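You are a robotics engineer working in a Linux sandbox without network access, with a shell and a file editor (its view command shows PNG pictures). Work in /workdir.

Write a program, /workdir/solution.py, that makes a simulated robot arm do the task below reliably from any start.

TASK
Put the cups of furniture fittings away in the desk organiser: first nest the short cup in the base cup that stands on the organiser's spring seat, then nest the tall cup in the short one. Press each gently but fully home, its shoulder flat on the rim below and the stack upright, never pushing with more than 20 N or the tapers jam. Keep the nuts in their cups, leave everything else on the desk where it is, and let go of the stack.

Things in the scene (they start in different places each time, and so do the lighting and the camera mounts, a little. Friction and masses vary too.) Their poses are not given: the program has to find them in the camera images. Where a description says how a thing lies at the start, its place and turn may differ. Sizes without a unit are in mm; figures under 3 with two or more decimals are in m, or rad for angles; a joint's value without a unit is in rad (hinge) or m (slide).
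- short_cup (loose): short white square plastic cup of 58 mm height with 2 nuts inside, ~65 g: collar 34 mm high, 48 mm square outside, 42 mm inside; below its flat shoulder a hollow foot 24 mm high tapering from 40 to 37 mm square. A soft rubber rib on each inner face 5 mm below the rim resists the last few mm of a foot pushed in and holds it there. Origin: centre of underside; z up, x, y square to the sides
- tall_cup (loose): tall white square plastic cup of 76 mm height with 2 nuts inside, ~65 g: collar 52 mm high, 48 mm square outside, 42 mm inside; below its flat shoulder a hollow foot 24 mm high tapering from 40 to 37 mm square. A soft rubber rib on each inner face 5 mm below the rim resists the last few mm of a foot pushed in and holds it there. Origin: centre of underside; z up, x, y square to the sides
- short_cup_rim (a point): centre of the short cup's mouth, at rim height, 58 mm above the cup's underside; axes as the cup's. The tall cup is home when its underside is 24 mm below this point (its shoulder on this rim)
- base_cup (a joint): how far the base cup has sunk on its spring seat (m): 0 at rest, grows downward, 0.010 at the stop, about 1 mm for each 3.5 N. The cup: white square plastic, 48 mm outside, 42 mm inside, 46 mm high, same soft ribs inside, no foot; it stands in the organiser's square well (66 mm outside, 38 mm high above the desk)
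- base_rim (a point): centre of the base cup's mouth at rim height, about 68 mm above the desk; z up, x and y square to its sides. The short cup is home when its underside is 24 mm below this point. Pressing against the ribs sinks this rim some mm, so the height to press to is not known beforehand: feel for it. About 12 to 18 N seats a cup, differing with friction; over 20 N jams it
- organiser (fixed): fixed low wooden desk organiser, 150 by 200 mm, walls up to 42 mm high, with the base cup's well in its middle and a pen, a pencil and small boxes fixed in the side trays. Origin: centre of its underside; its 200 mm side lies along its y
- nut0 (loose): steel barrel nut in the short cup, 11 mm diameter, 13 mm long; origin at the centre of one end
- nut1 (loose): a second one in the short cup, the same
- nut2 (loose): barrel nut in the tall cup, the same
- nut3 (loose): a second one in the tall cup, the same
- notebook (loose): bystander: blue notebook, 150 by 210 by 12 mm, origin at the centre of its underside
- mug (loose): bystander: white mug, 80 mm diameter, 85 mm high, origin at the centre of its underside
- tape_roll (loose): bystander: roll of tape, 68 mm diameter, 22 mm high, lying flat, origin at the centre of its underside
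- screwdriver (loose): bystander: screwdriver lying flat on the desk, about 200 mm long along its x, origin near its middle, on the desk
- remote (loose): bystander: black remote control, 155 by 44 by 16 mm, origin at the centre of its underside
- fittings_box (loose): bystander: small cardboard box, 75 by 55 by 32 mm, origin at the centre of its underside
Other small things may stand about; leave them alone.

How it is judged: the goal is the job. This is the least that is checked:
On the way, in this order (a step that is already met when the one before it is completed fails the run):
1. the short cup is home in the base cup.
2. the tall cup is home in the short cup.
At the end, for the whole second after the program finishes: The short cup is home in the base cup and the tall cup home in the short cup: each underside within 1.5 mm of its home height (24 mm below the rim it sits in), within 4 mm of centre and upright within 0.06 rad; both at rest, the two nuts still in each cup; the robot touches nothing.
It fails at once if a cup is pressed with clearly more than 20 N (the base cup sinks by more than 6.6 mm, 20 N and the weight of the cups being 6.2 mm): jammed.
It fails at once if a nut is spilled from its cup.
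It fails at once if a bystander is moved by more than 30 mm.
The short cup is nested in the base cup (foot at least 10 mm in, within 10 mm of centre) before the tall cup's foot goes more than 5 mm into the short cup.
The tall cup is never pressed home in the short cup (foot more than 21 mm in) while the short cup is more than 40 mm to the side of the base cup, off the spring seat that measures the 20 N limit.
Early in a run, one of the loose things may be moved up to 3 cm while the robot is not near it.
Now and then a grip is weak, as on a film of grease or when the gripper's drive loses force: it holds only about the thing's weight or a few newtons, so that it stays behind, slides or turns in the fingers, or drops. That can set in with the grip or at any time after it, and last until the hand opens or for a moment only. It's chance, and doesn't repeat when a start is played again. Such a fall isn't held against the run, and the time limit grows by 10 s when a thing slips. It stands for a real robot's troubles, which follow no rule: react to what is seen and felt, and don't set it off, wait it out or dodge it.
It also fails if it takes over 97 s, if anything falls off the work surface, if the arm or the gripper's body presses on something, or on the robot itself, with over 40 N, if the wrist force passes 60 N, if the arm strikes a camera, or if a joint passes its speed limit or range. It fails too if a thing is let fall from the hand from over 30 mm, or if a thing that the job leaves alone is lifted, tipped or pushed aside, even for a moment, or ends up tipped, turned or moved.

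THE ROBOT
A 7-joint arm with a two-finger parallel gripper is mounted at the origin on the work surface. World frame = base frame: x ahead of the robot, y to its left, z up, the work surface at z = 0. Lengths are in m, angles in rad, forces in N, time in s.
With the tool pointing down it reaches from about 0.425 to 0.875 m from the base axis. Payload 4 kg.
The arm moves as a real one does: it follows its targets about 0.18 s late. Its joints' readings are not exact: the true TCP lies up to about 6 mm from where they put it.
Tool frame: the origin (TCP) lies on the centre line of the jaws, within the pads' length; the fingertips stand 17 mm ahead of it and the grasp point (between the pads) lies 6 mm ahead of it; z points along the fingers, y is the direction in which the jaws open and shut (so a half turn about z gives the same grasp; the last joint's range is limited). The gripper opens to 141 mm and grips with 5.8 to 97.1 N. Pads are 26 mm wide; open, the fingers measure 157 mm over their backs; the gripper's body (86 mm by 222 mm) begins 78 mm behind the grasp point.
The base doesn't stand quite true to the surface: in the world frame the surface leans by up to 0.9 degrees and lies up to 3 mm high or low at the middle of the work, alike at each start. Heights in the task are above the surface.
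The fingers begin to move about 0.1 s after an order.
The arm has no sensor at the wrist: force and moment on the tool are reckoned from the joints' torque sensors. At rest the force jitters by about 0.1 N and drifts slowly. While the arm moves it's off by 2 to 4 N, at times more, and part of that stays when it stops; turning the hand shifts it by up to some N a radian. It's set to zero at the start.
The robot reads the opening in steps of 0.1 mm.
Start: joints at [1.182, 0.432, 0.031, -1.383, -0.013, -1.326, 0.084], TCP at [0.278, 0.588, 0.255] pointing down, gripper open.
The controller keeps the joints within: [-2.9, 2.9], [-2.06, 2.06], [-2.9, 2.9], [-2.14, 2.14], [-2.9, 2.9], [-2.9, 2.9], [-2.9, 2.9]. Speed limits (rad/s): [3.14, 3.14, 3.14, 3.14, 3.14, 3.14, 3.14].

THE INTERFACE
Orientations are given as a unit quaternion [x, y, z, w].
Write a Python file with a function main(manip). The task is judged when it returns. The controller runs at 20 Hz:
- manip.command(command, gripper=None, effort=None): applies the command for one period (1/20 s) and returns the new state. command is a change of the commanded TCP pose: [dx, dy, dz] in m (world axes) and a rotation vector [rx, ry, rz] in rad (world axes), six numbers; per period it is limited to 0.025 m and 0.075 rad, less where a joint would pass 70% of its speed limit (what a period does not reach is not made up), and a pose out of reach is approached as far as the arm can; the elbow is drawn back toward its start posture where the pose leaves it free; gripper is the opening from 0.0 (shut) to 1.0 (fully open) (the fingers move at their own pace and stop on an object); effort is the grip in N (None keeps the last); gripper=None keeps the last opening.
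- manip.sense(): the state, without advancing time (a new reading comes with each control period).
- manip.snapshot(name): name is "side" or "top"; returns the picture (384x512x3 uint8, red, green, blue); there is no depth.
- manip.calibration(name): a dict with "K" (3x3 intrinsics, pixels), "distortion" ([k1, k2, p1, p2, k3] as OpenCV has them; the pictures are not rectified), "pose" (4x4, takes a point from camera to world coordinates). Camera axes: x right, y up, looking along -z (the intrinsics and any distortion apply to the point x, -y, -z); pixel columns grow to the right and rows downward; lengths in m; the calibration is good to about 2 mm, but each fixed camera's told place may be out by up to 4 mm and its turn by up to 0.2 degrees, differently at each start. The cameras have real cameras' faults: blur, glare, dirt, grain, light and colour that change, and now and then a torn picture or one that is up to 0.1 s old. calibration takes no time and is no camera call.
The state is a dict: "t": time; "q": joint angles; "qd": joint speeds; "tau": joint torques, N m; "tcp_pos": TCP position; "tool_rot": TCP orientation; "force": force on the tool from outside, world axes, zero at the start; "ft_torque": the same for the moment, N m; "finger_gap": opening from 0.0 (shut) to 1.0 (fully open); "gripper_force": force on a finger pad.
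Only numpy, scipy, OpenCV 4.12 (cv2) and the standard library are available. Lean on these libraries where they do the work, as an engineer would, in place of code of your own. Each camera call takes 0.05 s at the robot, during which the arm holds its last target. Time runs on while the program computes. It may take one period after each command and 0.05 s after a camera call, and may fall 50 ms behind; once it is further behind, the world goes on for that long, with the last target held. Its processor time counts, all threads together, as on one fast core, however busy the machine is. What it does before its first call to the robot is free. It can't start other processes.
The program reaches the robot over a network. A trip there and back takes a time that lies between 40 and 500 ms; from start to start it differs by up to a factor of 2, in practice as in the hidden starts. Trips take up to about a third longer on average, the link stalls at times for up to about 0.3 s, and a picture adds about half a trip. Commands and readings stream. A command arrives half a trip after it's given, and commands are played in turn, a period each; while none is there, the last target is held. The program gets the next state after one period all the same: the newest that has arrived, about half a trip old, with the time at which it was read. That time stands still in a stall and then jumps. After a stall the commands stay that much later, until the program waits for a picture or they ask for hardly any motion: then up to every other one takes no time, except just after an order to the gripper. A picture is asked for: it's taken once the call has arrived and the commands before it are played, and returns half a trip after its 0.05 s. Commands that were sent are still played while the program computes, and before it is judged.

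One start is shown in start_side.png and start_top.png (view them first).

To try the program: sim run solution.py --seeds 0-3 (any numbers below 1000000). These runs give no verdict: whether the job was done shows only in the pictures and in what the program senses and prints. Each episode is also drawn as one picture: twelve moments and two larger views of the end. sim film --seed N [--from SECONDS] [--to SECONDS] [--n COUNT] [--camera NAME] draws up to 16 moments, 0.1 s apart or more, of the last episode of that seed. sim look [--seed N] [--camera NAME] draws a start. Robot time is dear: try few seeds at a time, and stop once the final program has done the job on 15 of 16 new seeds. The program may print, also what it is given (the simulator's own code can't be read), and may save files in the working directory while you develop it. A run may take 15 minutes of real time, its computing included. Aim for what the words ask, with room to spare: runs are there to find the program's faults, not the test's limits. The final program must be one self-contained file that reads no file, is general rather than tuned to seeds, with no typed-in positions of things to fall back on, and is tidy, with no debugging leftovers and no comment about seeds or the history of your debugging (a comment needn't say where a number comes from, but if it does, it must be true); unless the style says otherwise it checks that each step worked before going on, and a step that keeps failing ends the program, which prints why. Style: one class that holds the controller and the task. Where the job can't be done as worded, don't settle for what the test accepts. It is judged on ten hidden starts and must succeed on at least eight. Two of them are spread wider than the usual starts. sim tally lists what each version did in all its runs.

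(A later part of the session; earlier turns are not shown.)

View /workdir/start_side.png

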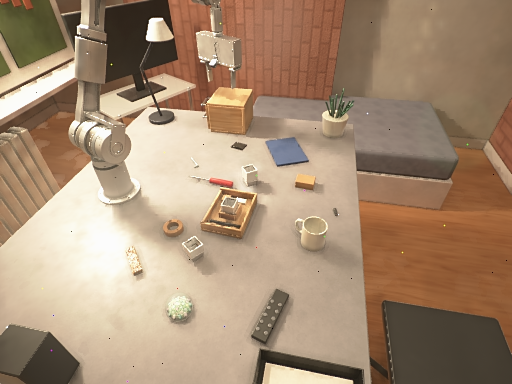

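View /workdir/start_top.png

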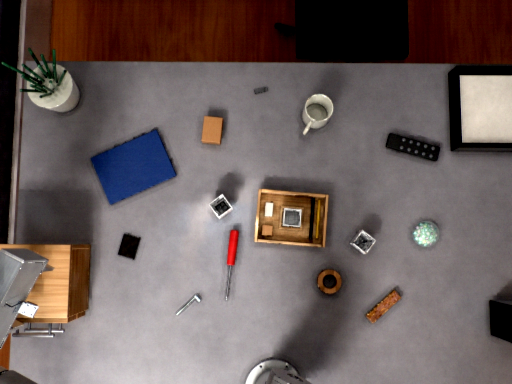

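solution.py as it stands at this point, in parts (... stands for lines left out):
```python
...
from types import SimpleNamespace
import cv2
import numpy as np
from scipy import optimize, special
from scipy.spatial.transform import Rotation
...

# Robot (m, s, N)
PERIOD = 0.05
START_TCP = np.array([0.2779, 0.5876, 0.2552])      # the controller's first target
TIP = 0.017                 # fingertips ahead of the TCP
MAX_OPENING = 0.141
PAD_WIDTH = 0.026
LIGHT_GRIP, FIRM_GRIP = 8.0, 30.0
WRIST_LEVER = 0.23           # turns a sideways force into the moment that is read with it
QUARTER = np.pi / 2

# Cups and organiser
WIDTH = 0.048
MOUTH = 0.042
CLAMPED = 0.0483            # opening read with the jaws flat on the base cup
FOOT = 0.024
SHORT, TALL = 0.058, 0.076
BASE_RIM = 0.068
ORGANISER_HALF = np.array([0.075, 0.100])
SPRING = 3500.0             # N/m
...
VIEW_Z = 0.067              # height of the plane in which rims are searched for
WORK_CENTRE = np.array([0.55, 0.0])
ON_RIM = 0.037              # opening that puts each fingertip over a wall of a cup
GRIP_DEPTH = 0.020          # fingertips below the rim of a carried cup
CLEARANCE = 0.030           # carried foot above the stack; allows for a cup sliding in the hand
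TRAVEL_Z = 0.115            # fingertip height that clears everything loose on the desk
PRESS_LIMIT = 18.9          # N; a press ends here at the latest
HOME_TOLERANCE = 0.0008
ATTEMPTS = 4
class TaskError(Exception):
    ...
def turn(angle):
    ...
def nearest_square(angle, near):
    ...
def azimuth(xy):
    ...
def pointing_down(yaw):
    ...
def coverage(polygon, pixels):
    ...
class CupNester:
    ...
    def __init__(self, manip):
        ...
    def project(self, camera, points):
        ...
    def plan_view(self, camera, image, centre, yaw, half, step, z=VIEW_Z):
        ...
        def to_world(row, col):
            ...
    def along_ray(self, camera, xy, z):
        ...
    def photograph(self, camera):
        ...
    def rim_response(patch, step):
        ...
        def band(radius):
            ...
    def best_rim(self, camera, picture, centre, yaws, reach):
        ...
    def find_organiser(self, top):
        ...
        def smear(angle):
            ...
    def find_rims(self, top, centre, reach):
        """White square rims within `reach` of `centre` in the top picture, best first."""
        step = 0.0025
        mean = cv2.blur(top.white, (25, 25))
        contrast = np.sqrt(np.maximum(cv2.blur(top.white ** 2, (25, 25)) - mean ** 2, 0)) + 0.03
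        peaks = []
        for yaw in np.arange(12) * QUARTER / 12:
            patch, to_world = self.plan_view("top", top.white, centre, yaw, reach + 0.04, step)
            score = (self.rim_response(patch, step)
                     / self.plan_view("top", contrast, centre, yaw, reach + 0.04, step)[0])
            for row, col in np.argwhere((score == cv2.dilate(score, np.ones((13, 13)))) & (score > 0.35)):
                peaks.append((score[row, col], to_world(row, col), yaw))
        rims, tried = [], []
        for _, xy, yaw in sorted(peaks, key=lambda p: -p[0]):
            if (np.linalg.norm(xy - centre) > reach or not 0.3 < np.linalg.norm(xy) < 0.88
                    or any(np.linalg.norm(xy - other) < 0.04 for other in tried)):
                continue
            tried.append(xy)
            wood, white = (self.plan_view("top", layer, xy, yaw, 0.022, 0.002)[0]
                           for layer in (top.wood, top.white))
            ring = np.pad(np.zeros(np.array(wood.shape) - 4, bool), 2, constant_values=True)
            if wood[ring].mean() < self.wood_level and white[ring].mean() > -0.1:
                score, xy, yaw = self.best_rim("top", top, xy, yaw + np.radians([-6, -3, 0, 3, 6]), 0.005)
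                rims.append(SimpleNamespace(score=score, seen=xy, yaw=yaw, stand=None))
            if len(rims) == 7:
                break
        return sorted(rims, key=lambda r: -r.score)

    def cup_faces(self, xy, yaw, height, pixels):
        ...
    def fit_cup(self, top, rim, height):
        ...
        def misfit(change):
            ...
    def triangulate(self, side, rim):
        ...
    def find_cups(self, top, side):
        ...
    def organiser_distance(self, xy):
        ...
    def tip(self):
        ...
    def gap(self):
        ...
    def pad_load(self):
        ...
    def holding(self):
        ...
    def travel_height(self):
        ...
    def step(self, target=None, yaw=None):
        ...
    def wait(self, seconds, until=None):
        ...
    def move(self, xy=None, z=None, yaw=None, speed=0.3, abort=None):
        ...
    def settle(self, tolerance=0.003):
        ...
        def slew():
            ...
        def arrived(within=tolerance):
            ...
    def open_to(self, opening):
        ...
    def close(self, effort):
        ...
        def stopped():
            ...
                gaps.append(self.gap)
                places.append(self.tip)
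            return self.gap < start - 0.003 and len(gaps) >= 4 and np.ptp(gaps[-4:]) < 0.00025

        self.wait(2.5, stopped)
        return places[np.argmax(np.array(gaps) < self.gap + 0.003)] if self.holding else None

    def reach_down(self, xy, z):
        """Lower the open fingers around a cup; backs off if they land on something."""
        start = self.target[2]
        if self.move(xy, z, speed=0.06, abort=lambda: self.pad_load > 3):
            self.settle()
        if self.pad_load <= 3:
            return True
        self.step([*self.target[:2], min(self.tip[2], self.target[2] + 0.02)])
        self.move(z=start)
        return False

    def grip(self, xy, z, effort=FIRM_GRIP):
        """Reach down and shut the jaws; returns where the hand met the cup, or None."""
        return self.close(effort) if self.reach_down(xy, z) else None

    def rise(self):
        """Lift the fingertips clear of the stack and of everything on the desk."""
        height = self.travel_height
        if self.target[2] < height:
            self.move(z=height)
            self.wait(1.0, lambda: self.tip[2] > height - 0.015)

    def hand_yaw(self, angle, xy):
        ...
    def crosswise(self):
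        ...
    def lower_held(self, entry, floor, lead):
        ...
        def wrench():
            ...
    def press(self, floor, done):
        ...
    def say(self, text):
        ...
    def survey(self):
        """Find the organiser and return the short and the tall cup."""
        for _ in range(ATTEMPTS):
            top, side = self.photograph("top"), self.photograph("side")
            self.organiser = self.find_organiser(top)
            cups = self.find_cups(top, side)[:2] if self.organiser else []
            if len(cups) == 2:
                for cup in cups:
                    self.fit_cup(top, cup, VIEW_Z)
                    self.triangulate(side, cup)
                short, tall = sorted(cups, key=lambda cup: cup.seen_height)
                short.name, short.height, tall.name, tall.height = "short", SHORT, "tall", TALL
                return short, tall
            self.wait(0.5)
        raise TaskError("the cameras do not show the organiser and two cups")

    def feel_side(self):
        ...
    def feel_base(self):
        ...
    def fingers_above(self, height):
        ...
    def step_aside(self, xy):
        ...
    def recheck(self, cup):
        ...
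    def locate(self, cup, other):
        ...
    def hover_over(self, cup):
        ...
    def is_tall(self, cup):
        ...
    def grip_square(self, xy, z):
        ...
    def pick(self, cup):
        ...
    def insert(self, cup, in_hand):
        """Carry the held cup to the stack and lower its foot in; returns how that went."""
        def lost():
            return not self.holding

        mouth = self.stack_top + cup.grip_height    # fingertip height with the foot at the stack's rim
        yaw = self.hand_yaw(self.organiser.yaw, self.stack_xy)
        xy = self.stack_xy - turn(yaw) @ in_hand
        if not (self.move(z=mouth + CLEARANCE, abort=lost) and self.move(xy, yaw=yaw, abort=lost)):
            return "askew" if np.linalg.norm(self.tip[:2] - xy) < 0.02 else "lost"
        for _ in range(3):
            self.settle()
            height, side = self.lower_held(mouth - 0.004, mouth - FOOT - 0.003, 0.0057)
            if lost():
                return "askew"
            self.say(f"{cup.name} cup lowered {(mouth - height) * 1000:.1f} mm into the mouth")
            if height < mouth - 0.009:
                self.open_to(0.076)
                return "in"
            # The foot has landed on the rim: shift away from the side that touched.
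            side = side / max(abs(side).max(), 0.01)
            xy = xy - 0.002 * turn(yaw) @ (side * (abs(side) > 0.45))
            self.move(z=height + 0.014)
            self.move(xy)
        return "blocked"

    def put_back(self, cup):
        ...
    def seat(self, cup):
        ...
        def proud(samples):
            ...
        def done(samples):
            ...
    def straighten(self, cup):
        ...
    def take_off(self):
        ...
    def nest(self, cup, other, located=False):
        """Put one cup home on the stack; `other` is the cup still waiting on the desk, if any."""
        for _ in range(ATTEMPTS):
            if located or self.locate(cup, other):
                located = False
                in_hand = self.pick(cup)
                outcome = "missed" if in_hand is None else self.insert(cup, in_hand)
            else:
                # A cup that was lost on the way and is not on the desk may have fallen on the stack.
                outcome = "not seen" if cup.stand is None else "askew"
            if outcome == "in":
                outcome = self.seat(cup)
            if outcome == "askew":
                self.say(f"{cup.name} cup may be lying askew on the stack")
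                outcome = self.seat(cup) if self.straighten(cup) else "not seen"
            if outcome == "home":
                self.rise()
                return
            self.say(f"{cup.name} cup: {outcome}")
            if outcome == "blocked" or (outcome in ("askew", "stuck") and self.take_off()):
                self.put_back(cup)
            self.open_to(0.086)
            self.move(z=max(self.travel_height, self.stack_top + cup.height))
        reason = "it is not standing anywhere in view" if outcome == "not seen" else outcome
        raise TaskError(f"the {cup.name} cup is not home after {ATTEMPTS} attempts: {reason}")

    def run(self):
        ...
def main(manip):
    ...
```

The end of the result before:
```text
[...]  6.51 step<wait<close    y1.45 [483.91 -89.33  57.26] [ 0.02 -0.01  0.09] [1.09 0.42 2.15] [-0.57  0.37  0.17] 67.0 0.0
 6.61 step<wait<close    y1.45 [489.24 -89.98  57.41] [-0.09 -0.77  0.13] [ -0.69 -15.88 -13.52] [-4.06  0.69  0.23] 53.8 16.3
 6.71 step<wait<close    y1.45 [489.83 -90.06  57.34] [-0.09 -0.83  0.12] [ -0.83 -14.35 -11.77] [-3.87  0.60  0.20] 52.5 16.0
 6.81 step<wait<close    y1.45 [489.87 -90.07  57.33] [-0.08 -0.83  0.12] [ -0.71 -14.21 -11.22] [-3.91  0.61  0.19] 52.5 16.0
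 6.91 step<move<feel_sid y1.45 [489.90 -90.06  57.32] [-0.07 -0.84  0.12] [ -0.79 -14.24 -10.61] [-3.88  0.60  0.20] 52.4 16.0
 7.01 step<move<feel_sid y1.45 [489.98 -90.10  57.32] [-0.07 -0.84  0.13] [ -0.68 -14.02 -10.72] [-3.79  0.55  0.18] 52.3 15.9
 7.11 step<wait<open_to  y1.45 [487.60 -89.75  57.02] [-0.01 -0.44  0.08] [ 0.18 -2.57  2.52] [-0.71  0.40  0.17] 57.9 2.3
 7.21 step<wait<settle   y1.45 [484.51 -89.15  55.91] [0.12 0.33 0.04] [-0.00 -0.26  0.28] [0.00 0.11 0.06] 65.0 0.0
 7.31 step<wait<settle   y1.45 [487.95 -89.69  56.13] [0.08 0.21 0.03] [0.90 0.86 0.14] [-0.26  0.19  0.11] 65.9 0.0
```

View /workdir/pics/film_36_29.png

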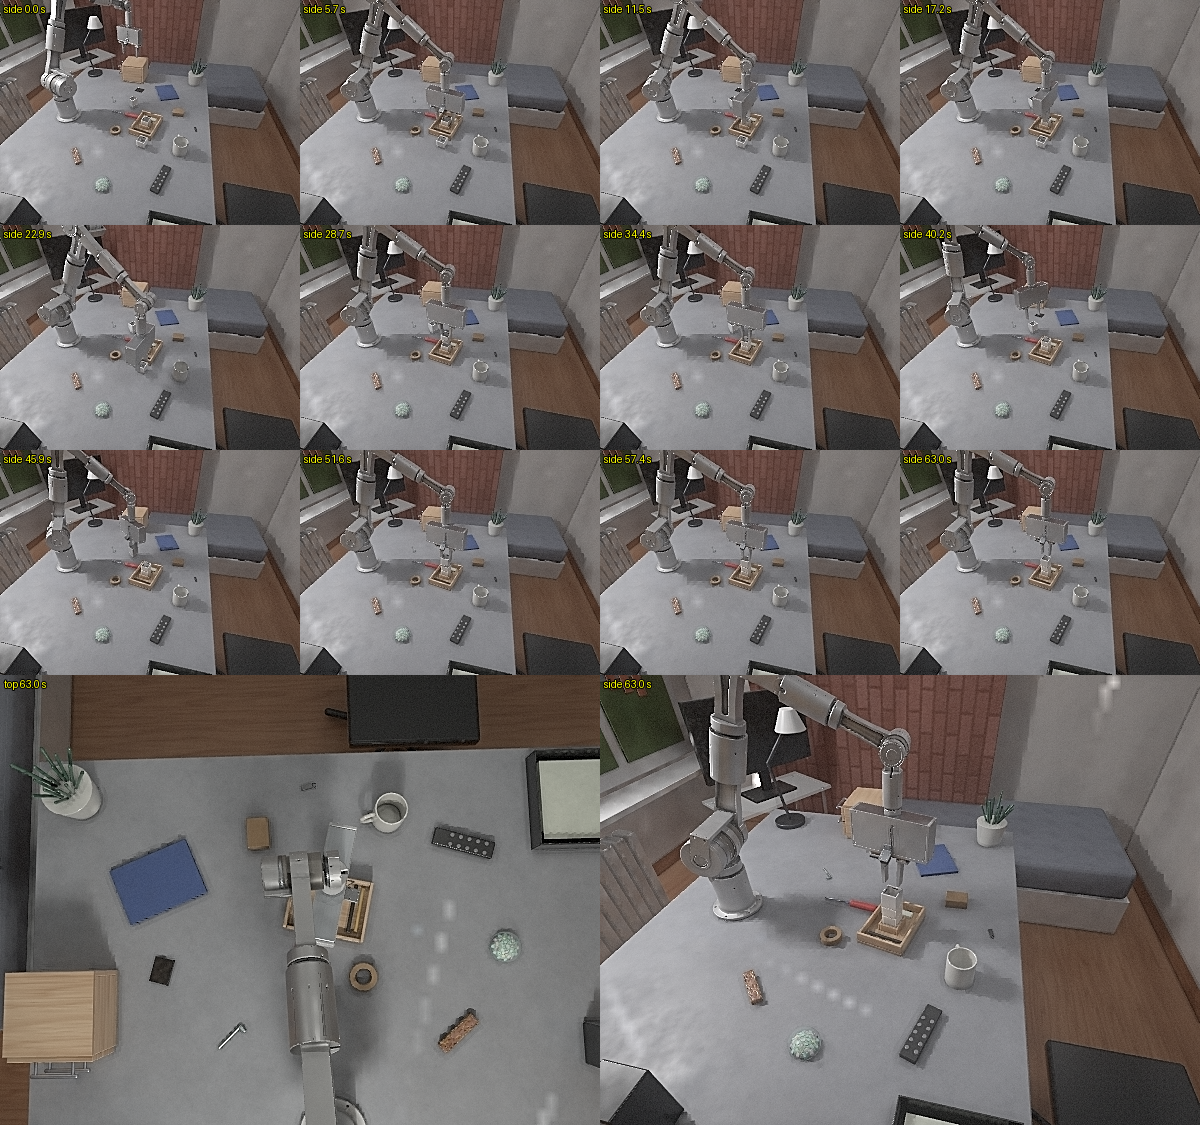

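```bash
cd /workdir; cat > e.py <<'E'
exec(open('ed.py').read())
rep("LIGHT_GRIP, FIRM_GRIP = 8.0, 30.0","LIGHT_GRIP, FIRM_GRIP = 6.0, 30.0")
rep("        for _ in range(3):\n            self.settle()","        for _ in range(ATTEMPTS):\n            self.settle()")
fn('reach_down','''
    def reach_down(self, xy, z):
        """Lower the open fingers around a cup; backs off if they land on something."""
        above = min(self.target[2], z + 0.028)
        self.move(xy, above, speed=0.08)
        deadline = self.state["t"] + 6
        # Past the rim the target stays close to the reading, so that a landing is soft.
        while self.target[2] > z and self.pad_load < 3 and self.state["t"] < deadline:
            height = max(self.target[2] - 0.002, self.tip[2] - 0.008, z)
            self.step([*xy, min(height, self.target[2])])
        if self.pad_load < 3:
            self.settle()
        if self.pad_load < 3:
            return True
        self.step([*xy, min(self.tip[2], self.target[2] + 0.02)])
        self.move(z=above)
        return False
''')
open('solution.py','w').write(s)
E
python3 e.py; sed -n '1,110p' solution.py; sed -n '/# -* motion/,$p' solution.py; awk 'length>110' solution.py
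```

```text
"""Nest the short cup in the organiser's base cup, then the tall cup in the short one.

The cameras place things to a few millimetres, which is more than the play of a foot in a
mouth, so the fine work is done by touch: the jaws feel the base cup's centre and centre each
loose cup in the hand, and the fingertips press on a cup's rim, which measures both the force
and the height that the rim has reached.
"""
from types import SimpleNamespace

import cv2
import numpy as np
from scipy import optimize, special
from scipy.spatial.transform import Rotation

cv2.setNumThreads(1)

# Robot (m, s, N)
PERIOD = 0.05
START_TCP = np.array([0.2779, 0.5876, 0.2552])      # the controller's first target
TIP = 0.017                 # fingertips ahead of the TCP
MAX_OPENING = 0.141
PAD_WIDTH = 0.026
LIGHT_GRIP, FIRM_GRIP = 6.0, 30.0
WRIST_LEVER = 0.23           # turns a sideways force into the moment that is read with it
QUARTER = np.pi / 2

# Cups and organiser
WIDTH = 0.048
MOUTH = 0.042
CLAMPED = 0.0483            # opening read with the jaws flat on the base cup
FOOT = 0.024
SHORT, TALL = 0.058, 0.076
BASE_RIM = 0.068
ORGANISER_HALF = np.array([0.075, 0.100])
SPRING = 3500.0             # N/m

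# Method
VIEW_Z = 0.067              # height of the plane in which rims are searched for
WORK_CENTRE = np.array([0.55, 0.0])
ON_RIM = 0.037              # opening that puts each fingertip over a wall of a cup
GRIP_DEPTH = 0.020          # fingertips below the rim of a carried cup
CLEARANCE = 0.030           # carried foot above the stack; allows for a cup sliding in the hand
TRAVEL_Z = 0.115            # fingertip height that clears everything loose on the desk
PRESS_LIMIT = 18.9          # N; a press ends here at the latest
HOME_TOLERANCE = 0.0008
ATTEMPTS = 4


class TaskError(Exception):
    """A step has failed for good."""


def turn(angle):
    """Plane rotation; for a hand at this yaw, column 1 is the direction of the jaws."""
    c, s = np.cos(angle), np.sin(angle)
    return np.array([[c, -s], [s, c]])


def nearest_square(angle, near):
    """The angle equal to `angle` up to quarter turns that lies closest to `near`."""
    return angle + QUARTER * np.round((near - angle) / QUARTER)


def azimuth(xy):
    return np.arctan2(xy[1], xy[0])


def pointing_down(yaw):
    return Rotation.from_euler("xz", [np.pi, yaw])


def coverage(polygon, pixels):
    """The share of each blurred pixel that a convex polygon covers."""
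    edges = np.roll(polygon, -1, axis=0) - polygon
    normals = edges[:, ::-1] * [-1, 1] / (np.linalg.norm(edges, axis=1, keepdims=True) + 1e-9)
    normals *= np.sign(normals[0] @ (polygon.mean(axis=0) - polygon[0]))
    return special.expit(2.8 * (pixels @ normals.T - (normals * polygon).sum(axis=1))).prod(axis=1)


class CupNester:
    """The controller and the task."""

    def __init__(self, manip):
        self.manip = manip
        self.cameras = {name: manip.calibration(name) for name in ("top", "side")}
        self.state = manip.sense()
        self.fresh = True
        # The arm sags at the start, so the reading is not quite its target.
        at_start = np.linalg.norm(self.state["tcp_pos"] - START_TCP) < 0.01
        self.target = (START_TCP if at_start else self.state["tcp_pos"]) - [0, 0, TIP]
        self.yaw = azimuth(Rotation.from_quat(self.state["tool_rot"]).apply([1, 0, 0]))
        self.opening, self.effort = MAX_OPENING, LIGHT_GRIP
        self.organiser = None           # centre and yaw
        self.wood_level = None          # woodiness above which a pixel counts as wood
        self.stack_xy = None            # base cup's centre as the arm reads it
        self.stack_top = BASE_RIM       # height of the uppermost rim as the arm reads it
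        self.offset = np.zeros(3)       # arm's reading minus the camera's, at the base cup
        self.stiffness = SPRING         # seat and arm together

    # ------------------------------------------------------------------ vision

    def project(self, camera, points):
        cal = self.cameras[camera]
        local = (points - cal["pose"][:3, 3]) @ cal["pose"][:3, :3] * [1, -1, -1]
        pixels, _ = cv2.projectPoints(local, np.zeros(3), np.zeros(3), cal["K"], cal["distortion"])
        return pixels.reshape(-1, 2)

    def plan_view(self, camera, image, centre, yaw, half, step, z=VIEW_Z):
        """A level patch of the world resampled from a picture, and its map from (row, col) to xy."""
        n = np.round(np.broadcast_to(half, 2) / step).astype(int)
    # ------------------------------------------------------------------ motion
    # Positions are those of the point between the fingertips, with the hand pointing down.

    @property
    def tip(self):
        return self.state["tcp_pos"] - [0, 0, TIP]

    @property
    def gap(self):
        return self.state["finger_gap"] * MAX_OPENING

    @property
    def pad_load(self):
        """Force on both fingers together."""
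        return 2 * self.state["gripper_force"]

    @property
    def holding(self):
        return abs(self.gap - WIDTH) < 0.004

    @property
    def travel_height(self):
        return max(TRAVEL_Z, self.stack_top + 0.03)

    def step(self, target=None, yaw=None):
        """One control period toward the given pose; by default the pose is held."""
        target = self.target if target is None else np.array(target)
        yaw = self.yaw if yaw is None else yaw
        before = self.state["t"]
        self.state = self.manip.command([*(target - self.target), 0, 0, yaw - self.yaw],
                                        self.opening / MAX_OPENING, self.effort)
        self.target, self.yaw = target, yaw
        self.fresh = self.state["t"] > before

    def wait(self, seconds, until=None):
        """Hold still for up to `seconds` of new readings; tells whether `until` came true."""
        count = 0
        while count < seconds / PERIOD:
            self.step()
            count += self.fresh
            if until and until():
                return True
        return False

    def move(self, xy=None, z=None, yaw=None, speed=0.3, abort=None):
        """Send a smooth move along an arc about the robot's base; False if `abort` stopped it."""
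        xy = self.target[:2] if xy is None else xy
        start = np.array([np.linalg.norm(self.target[:2]), azimuth(self.target), self.target[2], self.yaw])
        end = np.array([np.linalg.norm(xy), azimuth(xy), start[2] if z is None else z,
                        start[3] if yaw is None else yaw])
        change = end - start
        length = np.linalg.norm(change[:3] * [1, max(start[0], end[0]), 1])
        duration = max(length / speed, 2.4 * np.sqrt(length), abs(change[3]) / 0.97,
                       abs(change[3] - change[1]) / 1.3, PERIOD)
        for u in np.linspace(0, 1, int(np.ceil(duration / PERIOD)) + 1)[1:]:
            radius, angle, height, hand = start + change * u * u * (3 - 2 * u)
            self.step([radius * np.cos(angle), radius * np.sin(angle), height], hand)
            if abort and abort():
                return False
        return True

    def settle(self, tolerance=0.003):
        """Wait for the arm to catch up; makes up for motion that the controller left out."""
        def slew():
            return (pointing_down(self.yaw) * Rotation.from_quat(self.state["tool_rot"]).inv()).as_rotvec()

        def arrived(within=tolerance):
            return np.linalg.norm(self.tip - self.target) < within and np.linalg.norm(slew()) < 0.02

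        if not self.wait(1.5, arrived) and not arrived(0.003) and (self.holding or self.pad_load < 3):
            missing = np.r_[self.target - self.tip, slew()]
            for _ in range(8):
                self.manip.command(missing / 8)
            self.wait(0.8, arrived)

    def open_to(self, opening):
        """Open the jaws well clear; returns where the hand was when it let go."""
        self.opening = opening
        start, released = self.gap, self.tip
        for _ in range(30):
            if self.wait(PERIOD, lambda: self.gap > min(opening - 0.003, start + 0.025)):
                break
            if self.gap < start + 0.001:
                released = self.tip
        return released

    def close(self, effort):
        """Shut the jaws until they stop; returns where the hand was when they met a cup, or None."""
        self.opening, self.effort = 0.025, effort
        start, gaps, places = self.gap, [], []

        def stopped():
            if self.fresh:
                gaps.append(self.gap)
                places.append(self.tip)
            return self.gap < start - 0.003 and len(gaps) >= 4 and np.ptp(gaps[-4:]) < 0.00025

        self.wait(2.5, stopped)
        return places[np.argmax(np.array(gaps) < self.gap + 0.003)] if self.holding else None

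    def reach_down(self, xy, z):
        """Lower the open fingers around a cup; backs off if they land on something."""
        above = min(self.target[2], z + 0.028)
        self.move(xy, above, speed=0.08)
        deadline = self.state["t"] + 6
        # Past the rim the target stays close to the reading, so that a landing is soft.
        while self.target[2] > z and self.pad_load < 3 and self.state["t"] < deadline:
            height = max(self.target[2] - 0.002, self.tip[2] - 0.008, z)
            self.step([*xy, min(height, self.target[2])])
        if self.pad_load < 3:
            self.settle()
        if self.pad_load < 3:
            return True
        self.step([*xy, min(self.tip[2], self.target[2] + 0.02)])
        self.move(z=above)
        return False

    def grip(self, xy, z, effort=FIRM_GRIP):
        """Reach down and shut the jaws; returns where the hand met the cup, or None."""
        return self.close(effort) if self.reach_down(xy, z) else None

    def rise(self):
        """Lift the fingertips clear of the stack and of everything on the desk."""
        height = self.travel_height
        if self.target[2] < height:
            self.move(z=height)
            self.wait(1.0, lambda: self.tip[2] > height - 0.015)

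    def hand_yaw(self, angle, xy):
        """Yaw square to `angle` for work at `xy`: little turning, and the wrist well within range."""
        return nearest_square(angle, np.clip(self.yaw, azimuth(xy) - 1.2, azimuth(xy) + 1.2))

    def crosswise(self):
        """The yaw a quarter turn from the present one, toward the middle of the wrist's range."""
        return self.yaw + np.copysign(QUARTER, azimuth(self.target) - self.yaw)

    def lower_held(self, entry, floor, lead):
        """Lower a held cup until it rests on something, is lost, or the fingertips reach `floor`.

        Down to `entry` the hand keeps its line; below it the hand gives way sideways. The target
        never runs more than `lead` ahead of the last reading, which bounds the force however
        late the readings come. Returns the fingertips' height at the contact and the side of the
        foot that touched, as x and y from -1 to 1 in the hand's frame.
        """
        def wrench():
            return np.r_[self.state["force"], self.state["ft_torque"]]

        start, line = self.tip[2], self.target[:2]
        # Friction in the joints adds to the reading once the arm moves down, so it is tared on the way.
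        tare, free, loaded, errors = wrench()[2] + 3.0, [wrench()], [], []
        height = start
        deadline = self.state["t"] + 12
        while self.holding and len(loaded) < 4 and self.tip[2] > floor and self.state["t"] < deadline:
            if self.tip[2] < entry:
                line = line + 0.15 * (self.tip[:2] - line)
            elif start - self.tip[2] > 0.010 and self.fresh:
                errors.append(self.tip[:2] - line)
                if len(errors) == 10 and np.linalg.norm(np.median(errors, axis=0)) > 0.0009:
                    self.target = self.target + [*np.median(errors, axis=0), 0]
            z = max(self.target[2] - 0.001, self.tip[2] - lead, floor - 0.003)
            self.step([*line, self.target[2] if loaded else min(z, self.target[2])])
            if not self.fresh:
                continue
            if wrench()[2] - tare > 3.5:
                loaded.append(wrench())
                continue
            loaded, height = [], self.tip[2]
            free.append(wrench())
            if start - height > 0.004 and len(free) > 10:
                tare = np.median(np.array(free)[len(free) // 2:, 2])
        self.step([*line, height])
        if not loaded:
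            return height, np.zeros(2)
        fx, fy, fz, mx, my, _ = loaded[-1] - np.median(free[-10:], axis=0)
        point = np.array([-my - WRIST_LEVER * fx, mx - WRIST_LEVER * fy]) / max(fz, 3.0)
        return height, np.clip(point @ turn(self.yaw) / 0.0185, -1, 1)

    def press(self, floor, done):
        """Push the fingertips down on a rim, ever more slowly as the force nears the limit.

        Returns the (height, force) samples once `done(samples)` holds or the limit is reached,
        or None if the fingertips get to `floor` first.
        """
        samples, tare = [], self.state["force"][2] + 6.0     # the most that joint friction adds
        deadline = self.state["t"] + 14
        force = 0.0
        while self.tip[2] > floor and self.state["t"] < deadline:
            speed = min(0.0004 * (PRESS_LIMIT + 1.4 - force), 0.0055) if force > 0.5 else 0.009
            self.step(self.target - [0, 0, speed * PERIOD * self.fresh])
            # The pads read the push without the joints' friction; the wrist reading backs them up.
            force = max(self.pad_load, self.state["force"][2] - tare)
            if force > 0.5 and self.fresh:
                samples.append((self.tip[2], force))
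                if force > PRESS_LIMIT or done(np.array(samples)):
                    return np.array(samples)
        return None

    # ------------------------------------------------------------------ task

    def say(self, text):
        print(f"{self.state['t']:5.1f} s  {text}")

    def survey(self):
        """Find the organiser and return the short and the tall cup."""
        for _ in range(ATTEMPTS):
            top, side = self.photograph("top"), self.photograph("side")
            self.organiser = self.find_organiser(top)
            cups = self.find_cups(top, side)[:2] if self.organiser else []
            if len(cups) == 2:
                for cup in cups:
                    self.fit_cup(top, cup, VIEW_Z)
                    self.triangulate(side, cup)
                short, tall = sorted(cups, key=lambda cup: cup.seen_height)
                short.name, short.height, tall.name, tall.height = "short", SHORT, "tall", TALL
                return short, tall
            self.wait(0.5)
        raise TaskError("the cameras do not show the organiser and two cups")

    def feel_side(self):
        """Clamp the base cup lightly and return a point on its centre line across the jaws."""
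        jaws = turn(self.yaw)[:, 1]
        for attempt in range(ATTEMPTS):
            unloaded = self.state["force"][:2]
            self.close(LIGHT_GRIP)
            slack = (self.gap - CLAMPED) / 2
            pulled = abs((self.tip[:2] - self.target[:2]) @ jaws)
            if abs(slack) < 0.0003 * (attempt + 1) and pulled < 0.0025 * (attempt + 1):
                return self.tip[:2]
            # With one finger short of the cup, the other pulls the hand toward the centre.
            pull = (self.state["force"][:2] - unloaded) @ jaws
            centre = self.tip[:2] + jaws * np.copysign(max(slack, 0), pull)
            self.opening = 0.066
            self.move(self.target[:2] + jaws * ((centre - self.target[:2]) @ jaws))
            self.open_to(0.066)
            self.settle(0.002)
        raise TaskError("the jaws do not close square on the base cup")

    def feel_base(self):
        """Measure the base cup's centre, its rim's height and the stiffness of its seat."""
        seen = self.along_ray("top", self.organiser.xy, BASE_RIM)
        self.opening = 0.1
        self.move(seen, TRAVEL_Z, self.hand_yaw(self.organiser.yaw, seen))
        self.settle(0.012)
        if not self.reach_down(seen, BASE_RIM - 0.011):
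            raise TaskError("the fingers land on something beside the base cup")
        centre = seen
        for last in (False, True):
            jaws = turn(self.yaw)[:, 1]
            centre = centre + jaws * ((self.feel_side() - centre) @ jaws)
            self.open_to(0.076 if last else 0.1)
            if not last:
                self.move(centre, yaw=self.crosswise())
                self.settle()
        self.stack_xy = centre
        self.fingers_above(BASE_RIM + 0.012)
        samples = self.press(BASE_RIM - 0.015, lambda s: s[-1, 1] > 10)
        if samples is None or len(samples) < 4:
            raise TaskError("the fingertips do not find the base cup's rim")
        slope, self.stack_top = np.polyfit(samples[:, 1], samples[:, 0], 1)
        self.stiffness = -1 / slope
        self.offset = np.array([*(centre - seen), self.stack_top - BASE_RIM])
        self.say(f"base cup felt {np.round(self.offset * 1000, 1)} mm from where it was seen, "
                 f"seat {self.stiffness / 1000:.2f} N/mm")
        self.rise()

    def fingers_above(self, height):
        """Set the fingertips at `height` over the stack's walls; False if a cup is in their way."""
        self.move(self.stack_xy, height)
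        self.wait(1.5, lambda: abs(self.tip[2] - height) < 0.003)
        self.opening, self.effort = ON_RIM, LIGHT_GRIP
        return self.wait(1.5, lambda: self.gap < ON_RIM + 0.003)

    def step_aside(self, xy):
        """Swing the arm away from `xy`, toward the middle of the desk, so that the cameras see it."""
        self.rise()
        self.move(0.55 * turn(azimuth(xy) - np.copysign(0.65, xy[1]))[:, 0], 0.22)
        self.settle(0.01)

    def recheck(self, cup):
        """Look for a cup near where it last stood; tells whether it is there."""
        top = self.photograph("top")
        rims = self.find_rims(top, cup.seen, 0.06)
        if not rims or rims[0].score < max(0.4, 0.7 * cup.score):
            return False
        cup.seen, cup.yaw = rims[0].seen, rims[0].yaw
        self.fit_cup(top, cup, cup.height)
        return True

    def locate(self, cup, other):
        """Find a cup on the desk, wherever it has got to; tells whether it was found."""
        if np.linalg.norm(self.target[:2] - cup.seen) > 0.1 and self.recheck(cup):
            return True
        self.step_aside(cup.seen)
        if self.recheck(cup):
            return True
        top = self.photograph("top")
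        for rim in self.find_cups(top, self.photograph("side")):
            taken = other is not None and np.linalg.norm(rim.seen - other.seen) < 0.045
            if (not taken and rim.score > 0.65 * cup.score and rim.support > 0.5
                    and self.organiser_distance(rim.seen) > 0.02):
                cup.seen, cup.yaw, cup.score = rim.seen, rim.yaw, rim.score
                self.fit_cup(top, cup, cup.height)
                return True
        return False

    def hover_over(self, cup):
        """Bring the open hand over a cup; returns the cup's place and the height of its rim."""
        xy = self.along_ray("top", cup.seen, cup.height) + self.offset[:2]
        self.opening = 0.086
        if np.linalg.norm(xy - self.target[:2]) > 0.005:
            self.rise()
            self.move(xy, self.travel_height, self.hand_yaw(cup.yaw, xy))
            self.settle(0.012)
        return xy, cup.height + self.offset[2]

    def is_tall(self, cup):
        """Shut the jaws at a height that only the tall cup reaches."""
        xy, _ = self.hover_over(cup)
        tall = self.grip(xy, (SHORT + TALL) / 2 + self.offset[2], LIGHT_GRIP) is not None
        self.open_to(0.086)
        return tall

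    def grip_square(self, xy, z):
        """Grip a cup flat between the pads; returns where the hand met it, or None.

        Friction holds a skewed cup as it is. The gap tells by how much it is turned but not
        which way, so one way is tried and then the other.
        """
        met = self.grip(xy, z)
        for sense in (1, -1):
            skew = (self.gap - WIDTH) / PAD_WIDTH
            if not 0.025 < skew < 0.5:
                break
            self.open_to(0.072)
            self.move(yaw=self.yaw + sense * skew)
            self.settle()
            met = self.close(FIRM_GRIP)
        return met

    def pick(self, cup):
        """Centre a cup with one pinch and grip it crosswise.

        Returns the cup's centre relative to the fingertips in the hand's frame, or None.
        """
        xy, rim = self.hover_over(cup)
        # Beside the organiser the fingers must turn above its walls.
        cramped = self.organiser_distance(cup.seen) < 0.065
        if self.grip_square(xy, rim - (0.010 if cramped else GRIP_DEPTH)) is None:
            return None
        centred = self.open_to(0.086)
        self.move(yaw=self.crosswise())
        self.opening = 0.068
        cup.stand = self.grip_square(xy, rim - GRIP_DEPTH)
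        if cup.stand is None:
            return None
        cup.grip_height = cup.stand[2] - (rim - cup.height)
        return (centred - cup.stand)[:2] @ turn(self.yaw) * [1, 0]

    def insert(self, cup, in_hand):
        """Carry the held cup to the stack and lower its foot in; returns how that went."""
        def lost():
            return not self.holding

        mouth = self.stack_top + cup.grip_height    # fingertip height with the foot at the stack's rim
        yaw = self.hand_yaw(self.organiser.yaw, self.stack_xy)
        xy = self.stack_xy - turn(yaw) @ in_hand
        if not (self.move(z=mouth + CLEARANCE, abort=lost) and self.move(xy, yaw=yaw, abort=lost)):
            return "askew" if np.linalg.norm(self.tip[:2] - xy) < 0.02 else "lost"
        for _ in range(ATTEMPTS):
            self.settle()
            height, side = self.lower_held(mouth - 0.004, mouth - FOOT - 0.003, 0.0057)
            if lost():
                return "askew"
            self.say(f"{cup.name} cup lowered {(mouth - height) * 1000:.1f} mm into the mouth")
            if height < mouth - 0.009:
                self.open_to(0.076)
                return "in"
            # The foot has landed on the rim: shift away from the side that touched.
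            side = side / max(abs(side).max(), 0.01)
            xy = xy - 0.002 * turn(yaw) @ (side * (abs(side) > 0.45))
            self.move(z=height + 0.014)
            self.move(xy)
        return "blocked"

    def put_back(self, cup):
        """Stand the held cup where it was taken from."""
        self.move(z=max(self.stack_top + cup.grip_height, self.target[2] + 0.01) + CLEARANCE)
        self.move(cup.stand[:2])
        self.move(z=cup.stand[2] + 0.025)
        self.settle()
        self.lower_held(0, cup.stand[2] - 0.012, 0.0035)
        self.open_to(0.086)

    def seat(self, cup):
        """Press the cup standing in the stack home; returns how that went."""
        home = self.stack_top + cup.height - FOOT

        def proud(samples):
            """How far the rim would stand above its home with the force taken off."""
            return samples[:, 0] + samples[:, 1] / self.stiffness - home

        def done(samples):
            """The shoulder is down once more force sinks only the seat; a perched cup is not forced."""
            height, force = proud(samples), samples[:, 1]
            if height[-1] > 0.008:
                return force[-1] > 6
            earlier = height[force < force[-1] - 2.0]
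            return len(earlier) > 0 and earlier[-1] < min(height[-1] + 0.0001, HOME_TOLERANCE)

        for _ in range(2):
            if not self.fingers_above(home + 0.011):
                return "askew"
            samples = self.press(home - 0.007, done)
            self.move(z=home + 0.011)
            if samples is None:
                return "askew"
            error = proud(samples)[-3:].mean()
            self.say(f"{cup.name} cup pressed with {samples[-1, 1]:.1f} N, {error * 1000:+.2f} mm from home")
            if abs(error) < HOME_TOLERANCE:
                self.stack_top = home + error
                return "home"
            if error > 0.006:
                return "askew"
        return "stuck"

    def straighten(self, cup):
        """Pinch a cup that leans in the stack's mouth from both sides, so that it slides in.

        Tells whether a cup was there.
        """
        home = self.stack_top + cup.height - FOOT
        self.open_to(0.11)
        if np.linalg.norm(self.target[:2] - self.stack_xy) > 0.02:
            self.move(z=max(self.target[2], home + 0.04))
        self.move(self.stack_xy, yaw=self.hand_yaw(self.organiser.yaw, self.stack_xy))
        self.settle()
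        if not self.reach_down(self.stack_xy, home - 0.005):
            return False
        for last in (False, True):
            self.close(LIGHT_GRIP)
            there = self.gap > WIDTH - 0.004
            self.open_to(0.076 if last else 0.11)
            if not there:
                return False
            if not last:
                self.wait(0.2)
                self.move(yaw=self.crosswise())
                self.settle()
        return True

    def take_off(self):
        """Grip the cup that sits badly on the stack; tells whether it is held."""
        self.open_to(0.086)
        return self.grip(self.stack_xy, self.target[2] - 0.02) is not None

    def nest(self, cup, other, located=False):
        """Put one cup home on the stack; `other` is the cup still waiting on the desk, if any."""
        for _ in range(ATTEMPTS):
            if located or self.locate(cup, other):
                located = False
                in_hand = self.pick(cup)
                outcome = "missed" if in_hand is None else self.insert(cup, in_hand)
            else:
                # A cup that was lost on the way and is not on the desk may have fallen on the stack.
                outcome = "not seen" if cup.stand is None else "askew"
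            if outcome == "in":
                outcome = self.seat(cup)
            if outcome == "askew":
                self.say(f"{cup.name} cup may be lying askew on the stack")
                outcome = self.seat(cup) if self.straighten(cup) else "not seen"
            if outcome == "home":
                self.rise()
                return
            self.say(f"{cup.name} cup: {outcome}")
            if outcome == "blocked" or (outcome in ("askew", "stuck") and self.take_off()):
                self.put_back(cup)
            self.open_to(0.086)
            self.move(z=max(self.travel_height, self.stack_top + cup.height))
        reason = "it is not standing anywhere in view" if outcome == "not seen" else outcome
        raise TaskError(f"the {cup.name} cup is not home after {ATTEMPTS} attempts: {reason}")

    def run(self):
        short, tall = self.survey()
        self.say(f"rims seen {short.seen_height * 1000:.0f} and {tall.seen_height * 1000:.0f} mm high")
        self.feel_base()
        located = self.locate(short, tall)
        # When the pictures leave a doubt which cup is which, the jaws decide.
        if located and not 0.010 < tall.seen_height - short.seen_height < 0.03 and self.is_tall(short):
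            short, tall, located = tall, short, False
            short.name, short.height, tall.name, tall.height = "short", SHORT, "tall", TALL
        self.nest(short, tall, located)
        self.nest(tall, None)
        self.settle()
        self.say("both cups are home")


def main(manip):
    nester = CupNester(manip)
    try:
        nester.run()
    except TaskError as error:
        nester.say(f"stopped: {error}")
```

```bash
cd /workdir; cat > e.py <<'E'
exec(open('ed.py').read())
rep("HOME_TOLERANCE = 0.0008","HOME_TOLERANCE = 0.001")
rep("min(height[-1] + 0.0001, HOME_TOLERANCE)","min(height[-1] + 0.0001, HOME_TOLERANCE / 2)")
rep("WRIST_LEVER = 0.23           #","WRIST_LEVER = 0.23          #")
rep('''        """White square rims within `reach` of `centre` in the top picture, best first."""''','''        """White square rims within `reach` of `centre` in the top picture, best first.

        Each record holds its place in the search plane (`seen`), its `yaw` and `score`, and
        `stand`, the hand's place when the cup was last picked up.
        """''')
open('solution.py','w').write(s)
E
python3 e.py; sim run solution.py --seeds 100-107
```

```text
seed 100: ran (61.62 s, 0.82 s of it while the program computed)
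  peaks (forces smoothed over 0.04 s; joint_speed as a share of its limit): {'wrist_N': 18.87, 'joint_speed': 0.41}
  printed:
      0.0 s  rims seen 58 and 76 mm high
     15.1 s  base cup felt [5.9 9.4 3. ] mm from where it was seen, seat 3.29 N/mm
     30.1 s  short cup lowered 23.0 mm into the mouth
     36.5 s  short cup pressed with 18.5 N, -0.00 mm from home
     52.6 s  tall cup lowered 20.9 mm into the mouth
     59.6 s  tall cup pressed with 19.0 N, +0.10 mm from home
     60.2 s  both cups are home
seed 101: ran (56.93 s, 0.96 s of it while the program computed)
  peaks (forces smoothed over 0.04 s; joint_speed as a share of its limit): {'wrist_N': 18.87, 'joint_speed': 0.41}
  printed:
      0.0 s  rims seen 52 and 73 mm high
     15.8 s  base cup felt [4.6 3.7 3. ] mm from where it was seen, seat 3.24 N/mm
     28.8 s  short cup lowered 18.8 mm into the mouth
     35.3 s  short cup pressed with 18.9 N, +0.14 mm from home
     48.2 s  tall cup lowered 20.6 mm into the mouth
     55.0 s  tall cup pressed with 18.7 N, +0.04 mm from home
     55.6 s  both cups are home
seed 102: ran (57.44 s, 0.89 s of it while the program computed)
  peaks (forces smoothed over 0.04 s; joint_speed as a share of its limit): {'wrist_N': 16.6, 'joint_speed': 0.43}
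  printed:
      0.0 s  rims seen 49 and 69 mm high
     14.8 s  base cup felt [1.1 0.  3.1] mm from where it was seen, seat 3.26 N/mm
     29.1 s  short cup lowered 19.6 mm into the mouth
     34.4 s  short cup pressed with 15.6 N, +0.03 mm from home
     49.8 s  tall cup lowered 22.5 mm into the mouth
     55.5 s  tall cup pressed with 16.3 N, -0.04 mm from home
     56.0 s  both cups are home
seed 103: ran (59.93 s, 0.94 s of it while the program computed)
  peaks (forces smoothed over 0.04 s; joint_speed as a share of its limit): {'wrist_N': 19.07, 'joint_speed': 0.41}
  printed:
      0.0 s  rims seen 63 and 75 mm high
     14.4 s  base cup felt [ 2.4 -3.2  1.4] mm from where it was seen, seat 3.22 N/mm
     31.9 s  short cup lowered 23.8 mm into the mouth
     37.9 s  short cup pressed with 18.9 N, +0.49 mm from home
     52.8 s  tall cup lowered 19.2 mm into the mouth
     57.9 s  tall cup pressed with 15.8 N, -0.07 mm from home
     58.5 s  both cups are home
seed 104: ran (64.83 s, 0.91 s of it while the program computed)
  peaks (forces smoothed over 0.04 s; joint_speed as a share of its limit): {'wrist_N': 18.67, 'joint_speed': 0.41}
  printed:
      0.0 s  rims seen 59 and 74 mm high
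     17.7 s  base cup felt [9.2 2.6 2.5] mm from where it was seen, seat 3.27 N/mm
     34.4 s  short cup lowered 24.2 mm into the mouth
     40.3 s  short cup pressed with 18.1 N, +0.06 mm from home
     56.2 s  tall cup lowered 20.7 mm into the mouth
     62.8 s  tall cup pressed with 18.9 N, +0.03 mm from home
     63.4 s  both cups are home
seed 105: ran (67.75 s, 0.79 s of it while the program computed)
  peaks (forces smoothed over 0.04 s; joint_speed as a share of its limit): {'wrist_N': 18.41, 'joint_speed': 0.41}
  printed:
      0.0 s  rims seen 50 and 73 mm high
     15.9 s  base cup felt [-0.5 -3.4  1.2] mm from where it was seen, seat 3.26 N/mm
     35.8 s  short cup lowered 20.2 mm into the mouth
     41.8 s  short cup pressed with 18.5 N, +0.34 mm from home
     59.6 s  tall cup lowered 24.7 mm into the mouth
     65.7 s  tall cup pressed with 18.0 N, +0.11 mm from home
     66.3 s  both cups are home
seed 106: ran (87.58 s, 1.16 s of it while the program computed)
  peaks (forces smoothed over 0.04 s; joint_speed as a share of its limit): {'wrist_N': 18.73, 'joint_speed': 0.42}
  printed:
      0.0 s  rims seen 53 and 70 mm high
     19.0 s  base cup felt [5.5 5.5 2.9] mm from where it was seen, seat 3.24 N/mm
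     28.6 s  short cup: lost
     40.2 s  short cup: lost
     57.7 s  short cup lowered 22.4 mm into the mouth
     64.4 s  short cup pressed with 18.7 N, +0.06 mm from home
     78.6 s  tall cup lowered 18.3 mm into the mouth
     85.6 s  tall cup pressed with 18.9 N, +0.08 mm from home
     86.2 s  both cups are home
seed 107: ran (59.13 s, 0.78 s of it while the program computed)
  peaks (forces smoothed over 0.04 s; joint_speed as a share of its limit): {'wrist_N': 18.73, 'joint_speed': 0.41}
  printed:
      0.0 s  rims seen 61 and 80 mm high
     16.7 s  base cup felt [2.4 8.9 1.7] mm from where it was seen, seat 3.23 N/mm
     30.1 s  short cup lowered 19.9 mm into the mouth
     36.1 s  short cup pressed with 18.5 N, +0.26 mm from home
     50.6 s  tall cup lowered 24.6 mm into the mouth
     57.1 s  tall cup pressed with 18.8 N, +0.08 mm from home
     57.8 s  both cups are home
seed 100 drawn, picture: /workdir/pics/film_44_100.png
seed 101 drawn, picture: /workdir/pics/film_44_101.png
seed 102 drawn, picture: /workdir/pics/film_44_102.png
seed 103 drawn, picture: /workdir/pics/film_44_103.png
seed 104 drawn, picture: /workdir/pics/film_44_104.png
seed 105 drawn, picture: /workdir/pics/film_44_105.png
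seed 106 drawn, picture: /workdir/pics/film_44_106.png
seed 107 drawn, picture: /workdir/pics/film_44_107.png
8 run
```

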